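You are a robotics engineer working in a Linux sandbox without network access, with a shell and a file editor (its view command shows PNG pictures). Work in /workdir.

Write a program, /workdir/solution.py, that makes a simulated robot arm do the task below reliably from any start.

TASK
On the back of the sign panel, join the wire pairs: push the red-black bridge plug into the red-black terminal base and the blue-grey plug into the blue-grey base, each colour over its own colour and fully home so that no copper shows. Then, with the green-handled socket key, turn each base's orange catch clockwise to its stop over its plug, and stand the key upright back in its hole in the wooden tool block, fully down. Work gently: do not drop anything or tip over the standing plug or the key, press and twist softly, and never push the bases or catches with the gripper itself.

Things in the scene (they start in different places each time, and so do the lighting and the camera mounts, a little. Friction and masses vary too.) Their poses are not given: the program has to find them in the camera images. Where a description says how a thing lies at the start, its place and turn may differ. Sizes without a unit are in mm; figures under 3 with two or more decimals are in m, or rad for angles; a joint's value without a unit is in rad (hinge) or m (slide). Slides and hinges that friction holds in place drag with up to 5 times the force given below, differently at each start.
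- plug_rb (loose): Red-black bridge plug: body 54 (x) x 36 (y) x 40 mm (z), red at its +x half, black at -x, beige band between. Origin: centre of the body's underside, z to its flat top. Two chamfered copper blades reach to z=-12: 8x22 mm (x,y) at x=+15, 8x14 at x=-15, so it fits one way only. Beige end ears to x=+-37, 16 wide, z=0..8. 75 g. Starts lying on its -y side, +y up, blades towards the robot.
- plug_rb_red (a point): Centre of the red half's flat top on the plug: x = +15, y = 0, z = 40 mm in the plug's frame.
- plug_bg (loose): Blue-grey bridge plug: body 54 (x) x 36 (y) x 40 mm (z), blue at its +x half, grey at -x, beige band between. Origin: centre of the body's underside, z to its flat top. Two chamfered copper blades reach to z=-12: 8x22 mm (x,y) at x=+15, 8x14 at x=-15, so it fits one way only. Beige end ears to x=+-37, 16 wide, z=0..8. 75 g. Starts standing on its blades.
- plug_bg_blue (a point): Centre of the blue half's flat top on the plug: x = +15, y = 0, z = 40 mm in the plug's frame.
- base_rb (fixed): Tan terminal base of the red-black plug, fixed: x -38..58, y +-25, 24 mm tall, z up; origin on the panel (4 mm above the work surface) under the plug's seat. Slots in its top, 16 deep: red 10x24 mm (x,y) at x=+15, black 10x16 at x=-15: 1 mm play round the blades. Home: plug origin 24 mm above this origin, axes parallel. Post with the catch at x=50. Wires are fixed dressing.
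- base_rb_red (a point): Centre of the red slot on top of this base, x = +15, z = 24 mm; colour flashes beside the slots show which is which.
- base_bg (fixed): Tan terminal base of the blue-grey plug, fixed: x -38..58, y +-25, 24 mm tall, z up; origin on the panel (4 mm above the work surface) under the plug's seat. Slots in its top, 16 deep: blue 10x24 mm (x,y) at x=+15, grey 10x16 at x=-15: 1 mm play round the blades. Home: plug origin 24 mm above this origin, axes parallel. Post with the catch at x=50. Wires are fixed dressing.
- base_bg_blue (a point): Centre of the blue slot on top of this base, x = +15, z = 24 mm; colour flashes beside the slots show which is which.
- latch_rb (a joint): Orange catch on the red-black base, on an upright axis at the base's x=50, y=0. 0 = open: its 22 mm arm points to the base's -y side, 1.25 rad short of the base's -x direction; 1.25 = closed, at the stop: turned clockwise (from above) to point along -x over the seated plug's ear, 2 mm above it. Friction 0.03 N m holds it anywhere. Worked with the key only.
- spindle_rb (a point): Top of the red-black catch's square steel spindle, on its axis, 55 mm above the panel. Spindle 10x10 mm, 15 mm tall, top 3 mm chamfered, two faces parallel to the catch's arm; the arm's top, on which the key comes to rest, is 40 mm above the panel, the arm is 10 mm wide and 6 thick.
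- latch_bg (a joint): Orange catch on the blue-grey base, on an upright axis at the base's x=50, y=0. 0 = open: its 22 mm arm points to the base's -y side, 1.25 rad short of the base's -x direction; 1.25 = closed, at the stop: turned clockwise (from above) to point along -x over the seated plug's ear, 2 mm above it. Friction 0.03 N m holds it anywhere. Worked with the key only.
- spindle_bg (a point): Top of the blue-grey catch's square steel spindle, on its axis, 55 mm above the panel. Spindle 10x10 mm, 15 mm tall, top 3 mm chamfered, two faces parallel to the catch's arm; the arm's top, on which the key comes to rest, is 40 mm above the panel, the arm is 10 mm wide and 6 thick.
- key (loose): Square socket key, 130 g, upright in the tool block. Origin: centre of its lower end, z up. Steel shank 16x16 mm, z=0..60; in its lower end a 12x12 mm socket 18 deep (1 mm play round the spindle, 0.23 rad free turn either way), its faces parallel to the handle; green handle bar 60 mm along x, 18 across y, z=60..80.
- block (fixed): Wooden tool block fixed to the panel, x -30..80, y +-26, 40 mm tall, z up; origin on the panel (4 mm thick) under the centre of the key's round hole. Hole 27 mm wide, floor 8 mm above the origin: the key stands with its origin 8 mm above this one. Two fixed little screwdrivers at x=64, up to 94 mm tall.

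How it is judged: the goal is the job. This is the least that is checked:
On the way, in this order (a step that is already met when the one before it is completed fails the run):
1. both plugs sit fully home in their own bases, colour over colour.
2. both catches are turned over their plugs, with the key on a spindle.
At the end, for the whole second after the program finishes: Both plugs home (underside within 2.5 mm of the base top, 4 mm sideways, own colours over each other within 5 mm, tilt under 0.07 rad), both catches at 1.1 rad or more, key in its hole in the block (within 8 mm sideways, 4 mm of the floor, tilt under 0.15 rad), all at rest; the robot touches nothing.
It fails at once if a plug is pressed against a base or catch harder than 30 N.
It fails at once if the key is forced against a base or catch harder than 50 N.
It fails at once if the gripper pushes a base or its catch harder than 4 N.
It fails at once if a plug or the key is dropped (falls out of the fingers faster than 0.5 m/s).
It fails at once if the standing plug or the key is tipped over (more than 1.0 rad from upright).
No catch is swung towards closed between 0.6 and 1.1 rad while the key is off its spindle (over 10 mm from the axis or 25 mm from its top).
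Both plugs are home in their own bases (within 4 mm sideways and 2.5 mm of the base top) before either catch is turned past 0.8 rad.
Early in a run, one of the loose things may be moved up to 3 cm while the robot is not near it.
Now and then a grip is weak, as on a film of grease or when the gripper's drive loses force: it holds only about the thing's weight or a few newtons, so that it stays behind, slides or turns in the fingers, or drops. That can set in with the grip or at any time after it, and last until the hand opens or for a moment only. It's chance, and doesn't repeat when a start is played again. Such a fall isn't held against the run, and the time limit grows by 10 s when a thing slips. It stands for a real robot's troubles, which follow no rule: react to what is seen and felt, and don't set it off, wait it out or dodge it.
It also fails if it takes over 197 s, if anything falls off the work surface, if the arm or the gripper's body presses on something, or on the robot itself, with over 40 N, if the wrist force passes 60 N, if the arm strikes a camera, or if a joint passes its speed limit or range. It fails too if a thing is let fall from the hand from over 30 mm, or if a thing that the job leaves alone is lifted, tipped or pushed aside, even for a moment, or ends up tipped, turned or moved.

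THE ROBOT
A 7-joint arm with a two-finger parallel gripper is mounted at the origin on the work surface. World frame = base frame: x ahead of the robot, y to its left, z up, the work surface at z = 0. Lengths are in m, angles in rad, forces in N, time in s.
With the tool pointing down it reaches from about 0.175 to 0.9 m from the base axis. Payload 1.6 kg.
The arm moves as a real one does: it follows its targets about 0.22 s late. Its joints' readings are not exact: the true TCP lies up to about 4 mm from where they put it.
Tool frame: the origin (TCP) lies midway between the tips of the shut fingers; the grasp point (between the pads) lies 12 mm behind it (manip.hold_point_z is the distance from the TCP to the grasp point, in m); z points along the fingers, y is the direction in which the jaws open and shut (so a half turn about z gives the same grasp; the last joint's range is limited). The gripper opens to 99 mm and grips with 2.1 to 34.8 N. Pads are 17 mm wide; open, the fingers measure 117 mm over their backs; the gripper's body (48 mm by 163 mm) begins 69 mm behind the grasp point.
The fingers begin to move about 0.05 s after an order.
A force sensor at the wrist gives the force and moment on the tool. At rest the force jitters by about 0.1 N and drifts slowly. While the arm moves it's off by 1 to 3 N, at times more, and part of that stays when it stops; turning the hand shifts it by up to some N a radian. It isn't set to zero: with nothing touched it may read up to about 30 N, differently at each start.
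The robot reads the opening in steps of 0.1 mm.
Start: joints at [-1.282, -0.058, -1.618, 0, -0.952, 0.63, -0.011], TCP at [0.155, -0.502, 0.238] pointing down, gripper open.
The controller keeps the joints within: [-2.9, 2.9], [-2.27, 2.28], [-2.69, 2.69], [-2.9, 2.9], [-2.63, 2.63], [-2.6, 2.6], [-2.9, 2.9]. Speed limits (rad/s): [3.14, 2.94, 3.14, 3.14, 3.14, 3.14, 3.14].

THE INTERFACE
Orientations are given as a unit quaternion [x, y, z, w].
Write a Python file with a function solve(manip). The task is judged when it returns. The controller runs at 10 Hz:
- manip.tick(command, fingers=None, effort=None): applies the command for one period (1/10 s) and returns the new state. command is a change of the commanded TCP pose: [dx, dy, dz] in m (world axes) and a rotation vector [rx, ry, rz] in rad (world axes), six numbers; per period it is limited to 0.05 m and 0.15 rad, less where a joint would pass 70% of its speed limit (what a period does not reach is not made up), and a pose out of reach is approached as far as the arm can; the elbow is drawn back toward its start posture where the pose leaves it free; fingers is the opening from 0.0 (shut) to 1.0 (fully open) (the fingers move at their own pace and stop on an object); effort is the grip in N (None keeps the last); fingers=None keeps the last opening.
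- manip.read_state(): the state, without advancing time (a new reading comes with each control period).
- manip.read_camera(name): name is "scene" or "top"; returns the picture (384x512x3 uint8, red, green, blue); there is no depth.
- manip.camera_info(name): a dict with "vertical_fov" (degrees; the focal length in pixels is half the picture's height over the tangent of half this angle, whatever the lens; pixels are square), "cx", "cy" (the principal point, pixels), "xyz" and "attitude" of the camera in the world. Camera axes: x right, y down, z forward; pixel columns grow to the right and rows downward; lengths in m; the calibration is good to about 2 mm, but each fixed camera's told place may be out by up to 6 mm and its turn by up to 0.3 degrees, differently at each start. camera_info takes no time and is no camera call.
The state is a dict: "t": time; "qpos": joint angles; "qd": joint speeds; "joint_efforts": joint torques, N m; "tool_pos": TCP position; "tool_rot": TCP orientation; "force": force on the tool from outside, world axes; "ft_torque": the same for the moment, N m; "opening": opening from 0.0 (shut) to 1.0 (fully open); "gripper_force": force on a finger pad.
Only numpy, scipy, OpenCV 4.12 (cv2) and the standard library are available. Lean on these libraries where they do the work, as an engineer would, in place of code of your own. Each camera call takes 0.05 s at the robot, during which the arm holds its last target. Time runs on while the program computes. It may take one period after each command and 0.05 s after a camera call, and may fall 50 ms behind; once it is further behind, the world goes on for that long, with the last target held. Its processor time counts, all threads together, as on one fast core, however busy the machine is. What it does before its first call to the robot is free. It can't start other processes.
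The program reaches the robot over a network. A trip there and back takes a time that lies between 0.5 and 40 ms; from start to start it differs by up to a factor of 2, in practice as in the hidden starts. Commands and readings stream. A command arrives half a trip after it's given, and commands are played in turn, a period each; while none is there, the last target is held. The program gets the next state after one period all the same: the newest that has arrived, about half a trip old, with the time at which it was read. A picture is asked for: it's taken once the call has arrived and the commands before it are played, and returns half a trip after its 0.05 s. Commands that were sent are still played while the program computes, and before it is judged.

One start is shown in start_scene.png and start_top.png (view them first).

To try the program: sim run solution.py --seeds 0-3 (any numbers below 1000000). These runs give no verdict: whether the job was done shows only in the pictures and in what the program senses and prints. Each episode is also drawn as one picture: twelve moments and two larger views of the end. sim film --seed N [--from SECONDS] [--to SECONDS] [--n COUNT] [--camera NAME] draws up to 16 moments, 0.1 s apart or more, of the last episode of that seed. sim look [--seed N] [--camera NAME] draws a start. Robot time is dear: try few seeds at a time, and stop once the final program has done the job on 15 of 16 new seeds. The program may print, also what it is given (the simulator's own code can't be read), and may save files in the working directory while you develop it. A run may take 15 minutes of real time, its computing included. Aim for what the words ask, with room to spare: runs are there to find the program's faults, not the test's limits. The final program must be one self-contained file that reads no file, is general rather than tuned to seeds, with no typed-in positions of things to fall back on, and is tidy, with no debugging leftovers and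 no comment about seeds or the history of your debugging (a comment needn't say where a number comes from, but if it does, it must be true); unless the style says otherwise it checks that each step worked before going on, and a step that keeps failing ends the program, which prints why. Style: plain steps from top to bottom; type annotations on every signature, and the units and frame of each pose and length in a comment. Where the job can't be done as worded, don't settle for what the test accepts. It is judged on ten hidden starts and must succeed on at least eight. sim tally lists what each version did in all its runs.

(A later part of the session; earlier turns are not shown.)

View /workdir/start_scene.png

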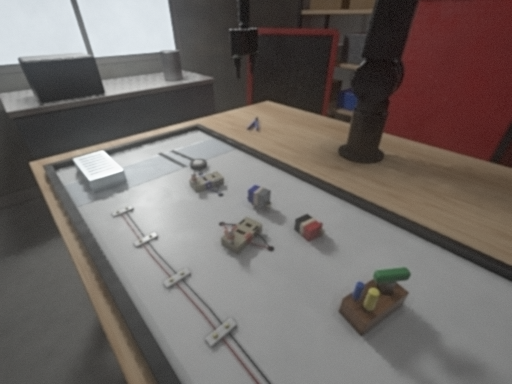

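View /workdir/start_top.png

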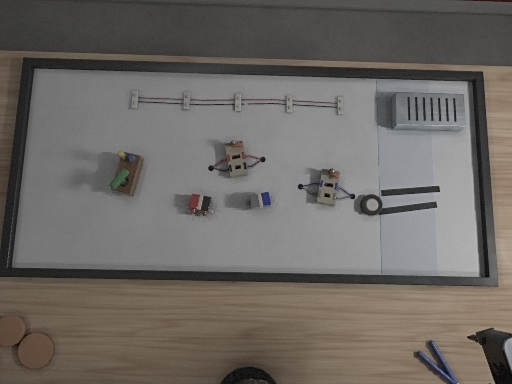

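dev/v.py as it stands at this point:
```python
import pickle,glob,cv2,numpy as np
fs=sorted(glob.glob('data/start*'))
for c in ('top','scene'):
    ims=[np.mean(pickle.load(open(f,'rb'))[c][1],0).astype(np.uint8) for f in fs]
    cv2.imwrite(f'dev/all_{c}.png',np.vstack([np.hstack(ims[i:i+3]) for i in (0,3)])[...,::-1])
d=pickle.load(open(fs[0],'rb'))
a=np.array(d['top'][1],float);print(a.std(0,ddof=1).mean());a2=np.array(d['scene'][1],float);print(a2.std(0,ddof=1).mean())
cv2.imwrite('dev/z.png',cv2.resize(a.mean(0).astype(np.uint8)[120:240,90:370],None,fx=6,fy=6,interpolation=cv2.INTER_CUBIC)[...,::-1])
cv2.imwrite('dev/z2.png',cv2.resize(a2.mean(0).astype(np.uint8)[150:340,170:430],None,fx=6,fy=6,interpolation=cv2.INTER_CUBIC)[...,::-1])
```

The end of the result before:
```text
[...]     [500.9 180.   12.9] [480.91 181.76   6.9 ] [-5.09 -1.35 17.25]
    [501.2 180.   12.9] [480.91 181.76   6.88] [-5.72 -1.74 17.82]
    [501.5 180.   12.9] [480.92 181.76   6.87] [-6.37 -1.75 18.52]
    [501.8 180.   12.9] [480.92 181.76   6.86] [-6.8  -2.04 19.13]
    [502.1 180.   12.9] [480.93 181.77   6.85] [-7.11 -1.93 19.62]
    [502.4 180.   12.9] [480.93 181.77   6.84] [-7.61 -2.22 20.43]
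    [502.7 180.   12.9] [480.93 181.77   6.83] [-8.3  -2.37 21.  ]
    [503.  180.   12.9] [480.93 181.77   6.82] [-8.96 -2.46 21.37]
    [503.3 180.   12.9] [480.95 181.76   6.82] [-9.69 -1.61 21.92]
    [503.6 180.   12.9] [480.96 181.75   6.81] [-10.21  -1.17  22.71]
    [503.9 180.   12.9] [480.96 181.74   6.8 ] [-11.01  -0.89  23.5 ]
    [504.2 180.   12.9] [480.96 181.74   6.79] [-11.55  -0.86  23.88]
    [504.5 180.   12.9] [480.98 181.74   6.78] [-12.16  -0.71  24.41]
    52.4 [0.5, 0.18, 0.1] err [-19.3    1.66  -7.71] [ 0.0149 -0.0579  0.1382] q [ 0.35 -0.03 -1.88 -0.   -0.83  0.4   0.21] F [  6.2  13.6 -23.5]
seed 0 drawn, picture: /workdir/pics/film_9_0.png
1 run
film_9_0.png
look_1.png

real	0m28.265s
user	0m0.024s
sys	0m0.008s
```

```bash
cd /workdir; cat > dev/v2.py <<'E'
import pickle,cv2,numpy as np
log,shots,ci=pickle.load(open('data/p2.pkl','rb'))
for c in ('top','scene'):
    ims=[s[1][c] for s in shots][1:]; ims+= [ims[0]*0]*(16-len(ims))
    cv2.imwrite(f'dev/all_{c}.png',np.vstack([np.hstack(ims[i:i+4]) for i in (0,4,8,12)])[...,::-1])
E
python3 dev/v2.py
```

View /workdir/dev/all_top.png

View /workdir/dev/all_scene.png

View /workdir/pics/film_9_0.png

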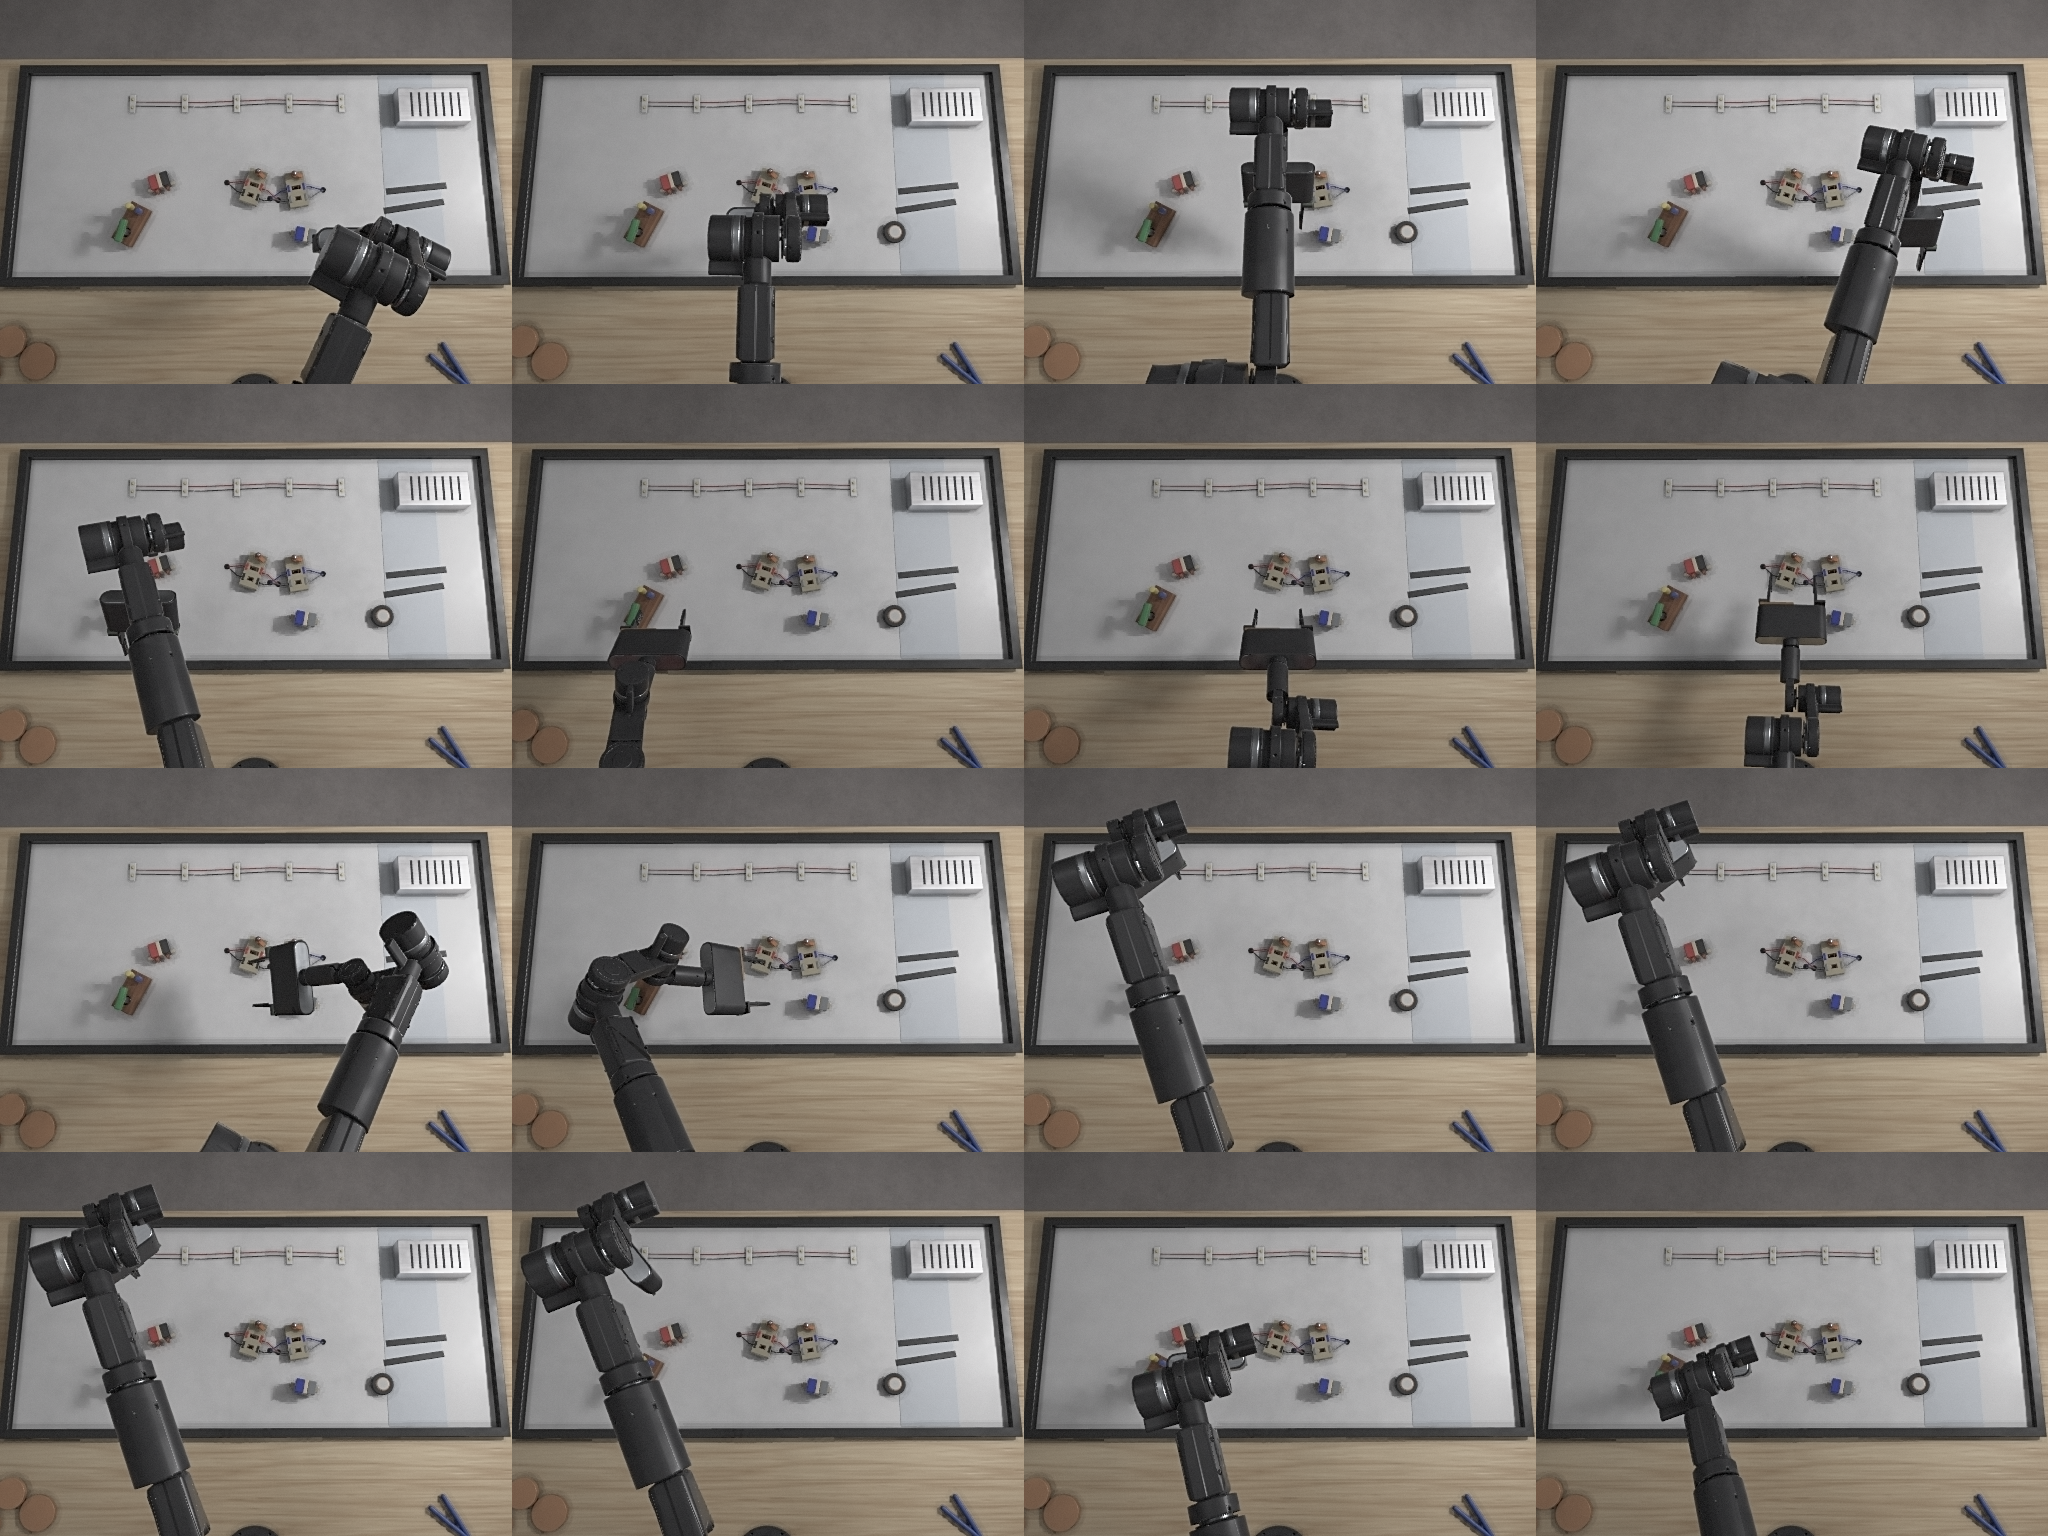

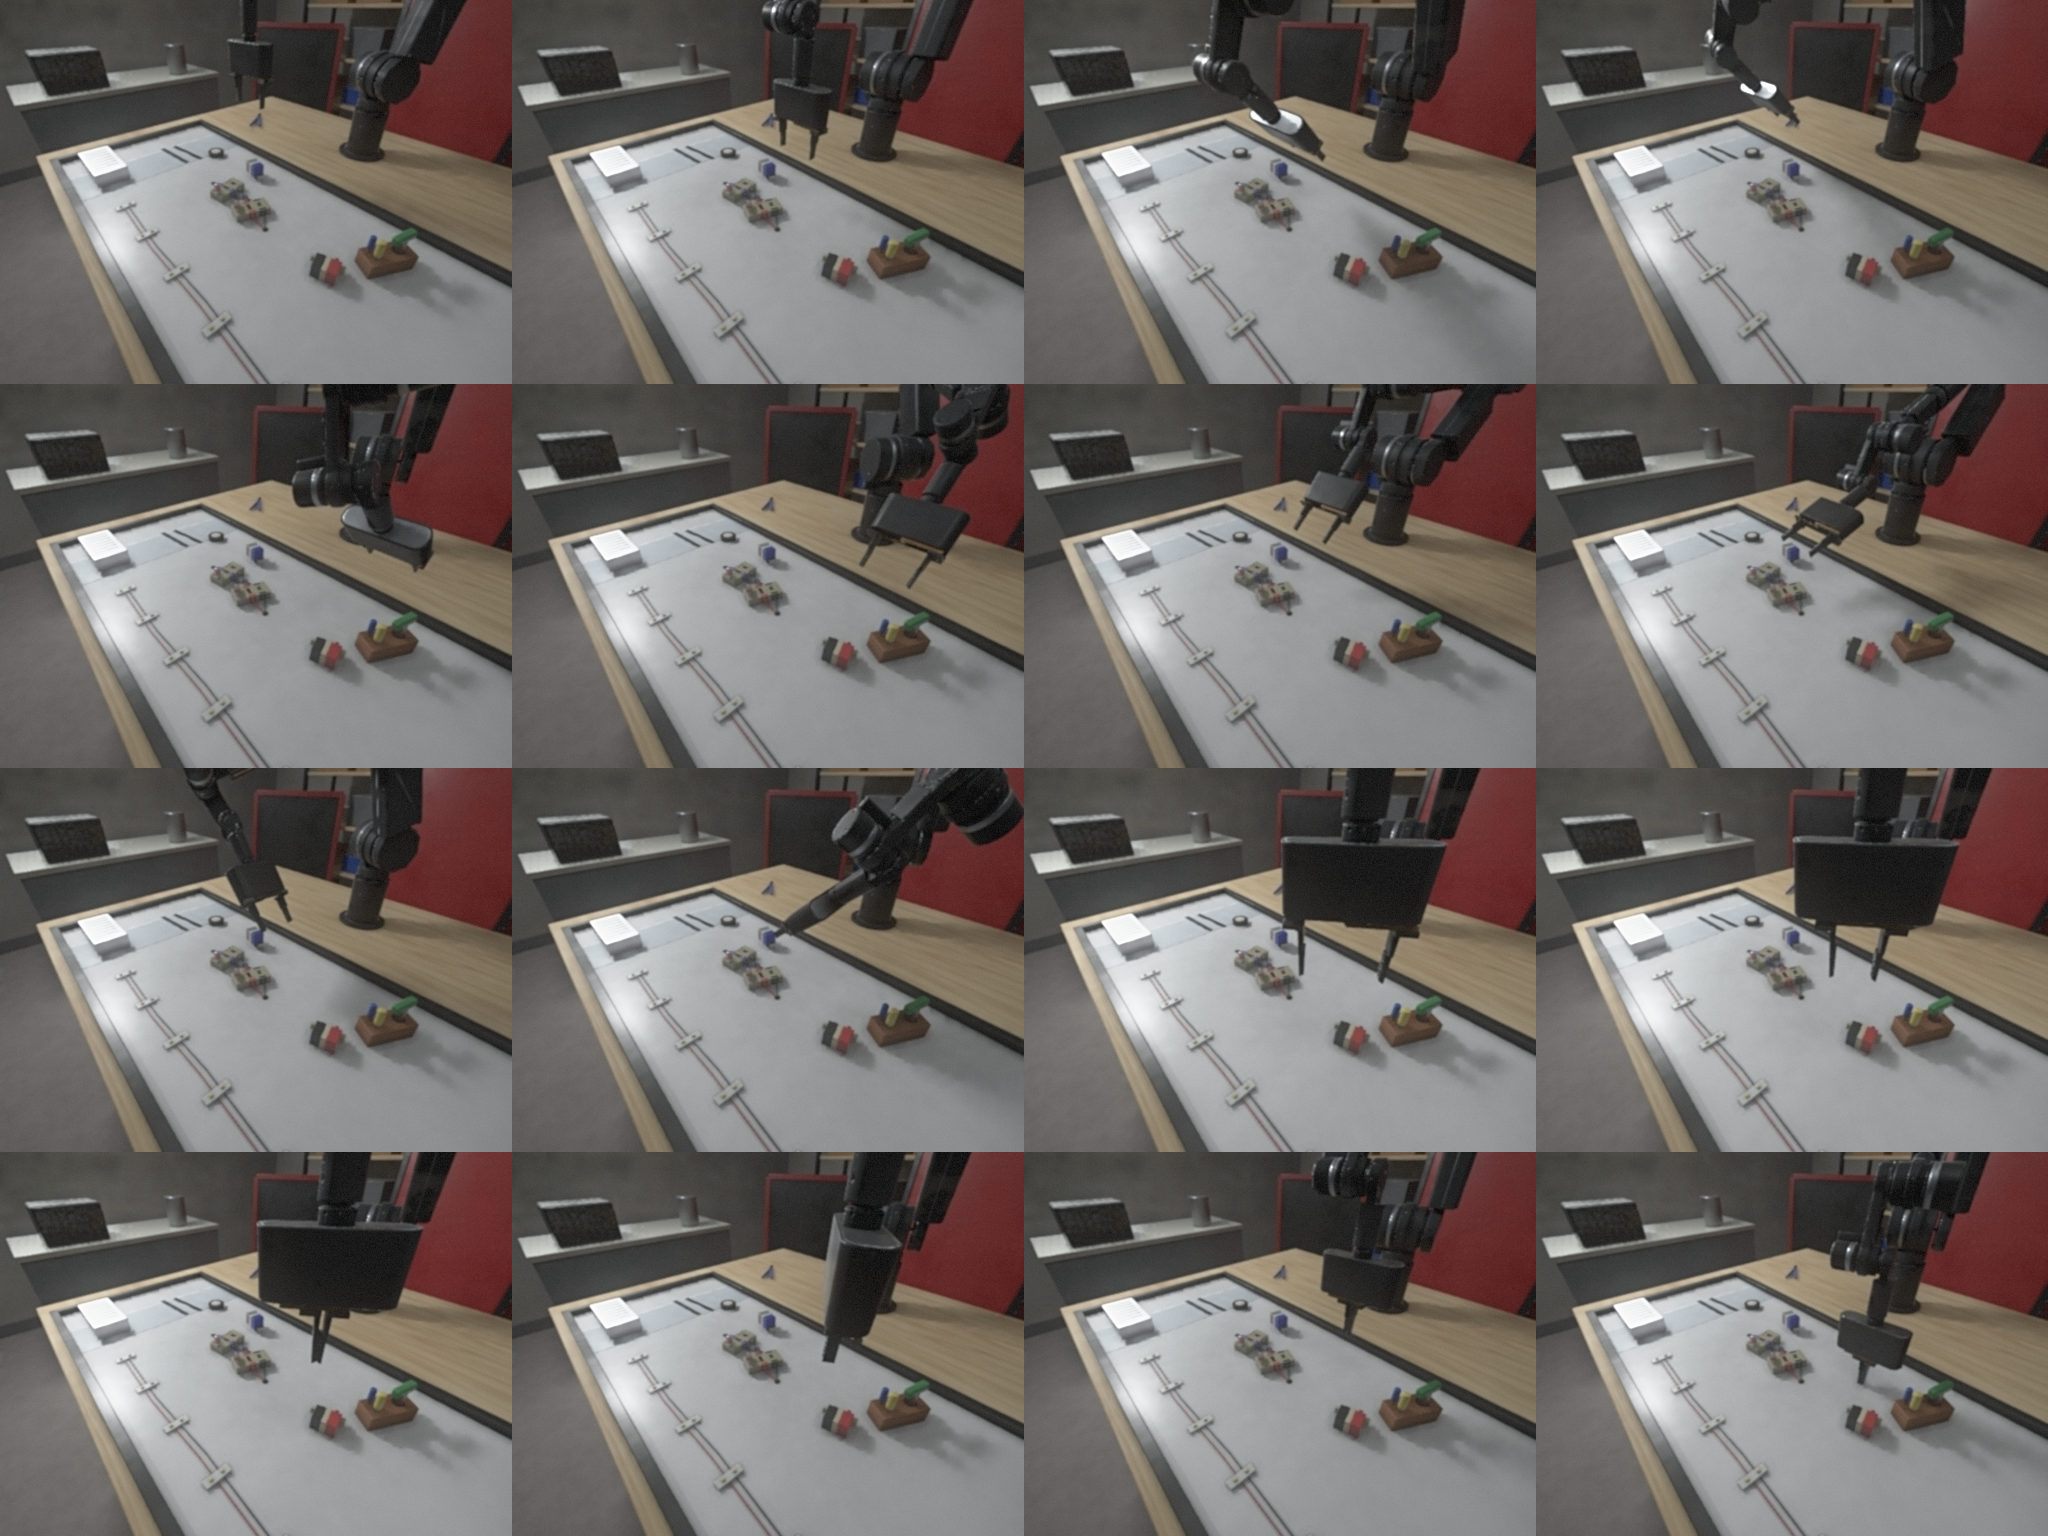

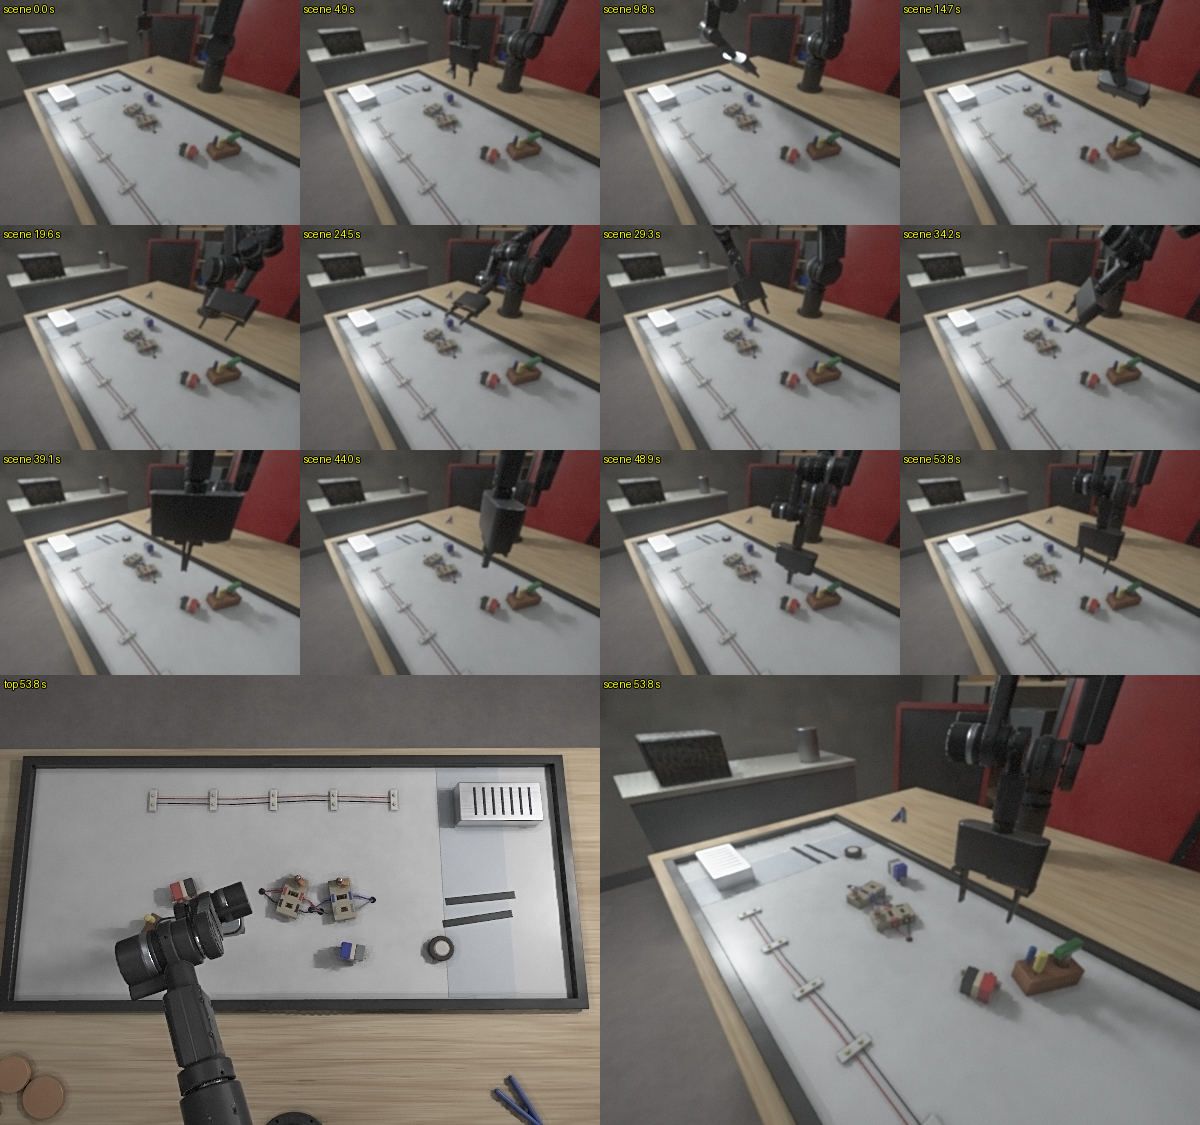

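```bash
cd /workdir; cat > dev/kin.py <<'E'
import pickle,numpy as np
from scipy.spatial.transform import Rotation as R
from scipy.optimize import least_squares
log,shots,ci=pickle.load(open('data/p2.pkl','rb'))
L=log[::3]
q=np.array([l['qpos'] for l in L]);p=np.array([l['tool_pos'] for l in L]);r=R.from_quat([l['tool_rot'] for l in L])
def fk(x,q):
    W=x[:21].reshape(7,3);C=x[21:42].reshape(7,3)
    Rm=R.identity(len(q));t=np.zeros((len(q),3))
    for j in range(7):
        w=W[j]/np.linalg.norm(W[j]);rj=R.from_rotvec(q[:,j,None]*w)
        t=t+Rm.apply(C[j]-rj.apply(C[j]));Rm=Rm*rj
    return t+Rm.apply(x[42:45]),Rm*R.from_rotvec(x[45:48])
def res(x):
    a,b=fk(x,q);W=x[:21].reshape(7,3)
    return np.r_[(a-p).ravel(),(b*r.inv()).as_rotvec().ravel()*.3,np.linalg.norm(W,axis=1)-1,1e-3*(x[21:42].reshape(7,3)*W).sum(1)]
best=None
rng=np.random.default_rng(0)
for k in range(12):
    x=np.r_[rng.normal(size=21),rng.normal(size=24)*.3,rng.normal(size=3)];x[:3]=[0,0,1];x[3:6]=[0,1,0];x[6:9]=[0,-1,0]
    s=least_squares(res,x,max_nfev=60)
    if best is None or s.cost<best.cost:best=s
    if s.cost<1e-5:break
np.set_printoptions(precision=4,suppress=True)
x=best.x;print(best.cost);print(x[:21].reshape(7,3));print(x[21:42].reshape(7,3));print(x[42:45]);print(R.from_rotvec(x[45:]).as_matrix())
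np.save('dev/kin.npy',x)
E
python3 dev/kin.py
cat > dev/dist.py <<'E'
import pickle,glob,cv2,numpy as np
from scipy.ndimage import map_coordinates as mc
d=pickle.load(open(sorted(glob.glob('data/start*'))[1],'rb'))
def edge(im,a,b,w=4):
    g=im.mean(2);a=np.array(a,float);b=np.array(b,float);t=(b-a)/np.linalg.norm(b-a);n=np.array([-t[1],t[0]]);o=[]
    for u in np.linspace(0,1,120):
        c=a+u*(b-a);s=np.arange(-w,w+.01,.25);P=c+s[:,None]*n
        v=mc(g,[P[:,1],P[:,0]],order=1);gr=np.diff(v)**2;o.append((gr*(s[1:]-.125)).sum()/gr.sum())
    o=np.array(o);u=np.linspace(-1,1,120);c=np.polyfit(u,o,2);print(c.round(2),np.std(o-np.polyval(c,u)).round(2))
im=np.mean(d['top'][1],0)
edge(im,(40,74),(370,75));edge(im,(30,276),(380,275));edge(im,(10,286),(490,285),3);edge(im,(30,80),(12,270))
im=np.mean(d['scene'][1],0)
cv2.imwrite('dev/z.png',cv2.resize(im.astype(np.uint8),None,fx=3,fy=3,interpolation=cv2.INTER_CUBIC)[...,::-1])
log,shots,ci=pickle.load(open('data/p2.pkl','rb'))
Z=lambda im,x,y,w,h,k:cv2.resize(im[y:y+h,x:x+w],None,fx=k,fy=k,interpolation=cv2.INTER_CUBIC)
g=lambda a:(255*(a/255.)**.6).astype(np.uint8)
cv2.imwrite('dev/z2.png',g(np.vstack([np.hstack([Z(shots[i][1]['scene'],250,120,180,110,5) for i in p]) for p in((11,12),(13,14))]+[np.hstack([Z(shots[i][1]['top'],170,170,180,110,5) for i in (7,8)])]))[...,::-1])
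E
python3 dev/dist.py
```

View /workdir/dev/z.png

View /workdir/dev/z2.png

```text
5.590928929001044e-26
[[-0.  0.  1.]
 [ 0.  1. -0.]
 [ 0. -1.  0.]
 [-0.  0.  1.]
 [ 0. -1.  0.]
 [-0.  1. -0.]
 [-0.  0.  1.]]
[[ 0.      0.     -0.    ]
 [-0.      0.      0.279 ]
 [-0.      0.      0.6395]
 [-0.      0.0135 -0.    ]
 [ 0.      0.      1.1073]
 [ 0.     -0.      1.2396]
 [ 0.      0.0059  0.    ]]
[0.     0.0059 1.5381]
[[ 1. -0. -0.]
 [ 0.  1.  0.]
 [ 0. -0.  1.]]
[-0.39 -0.9   0.86] 0.08
[ 0.08 -0.2   0.45] 0.12
[1.82 0.24 0.08] 0.68
[-0.48  0.72  0.24] 0.36
```

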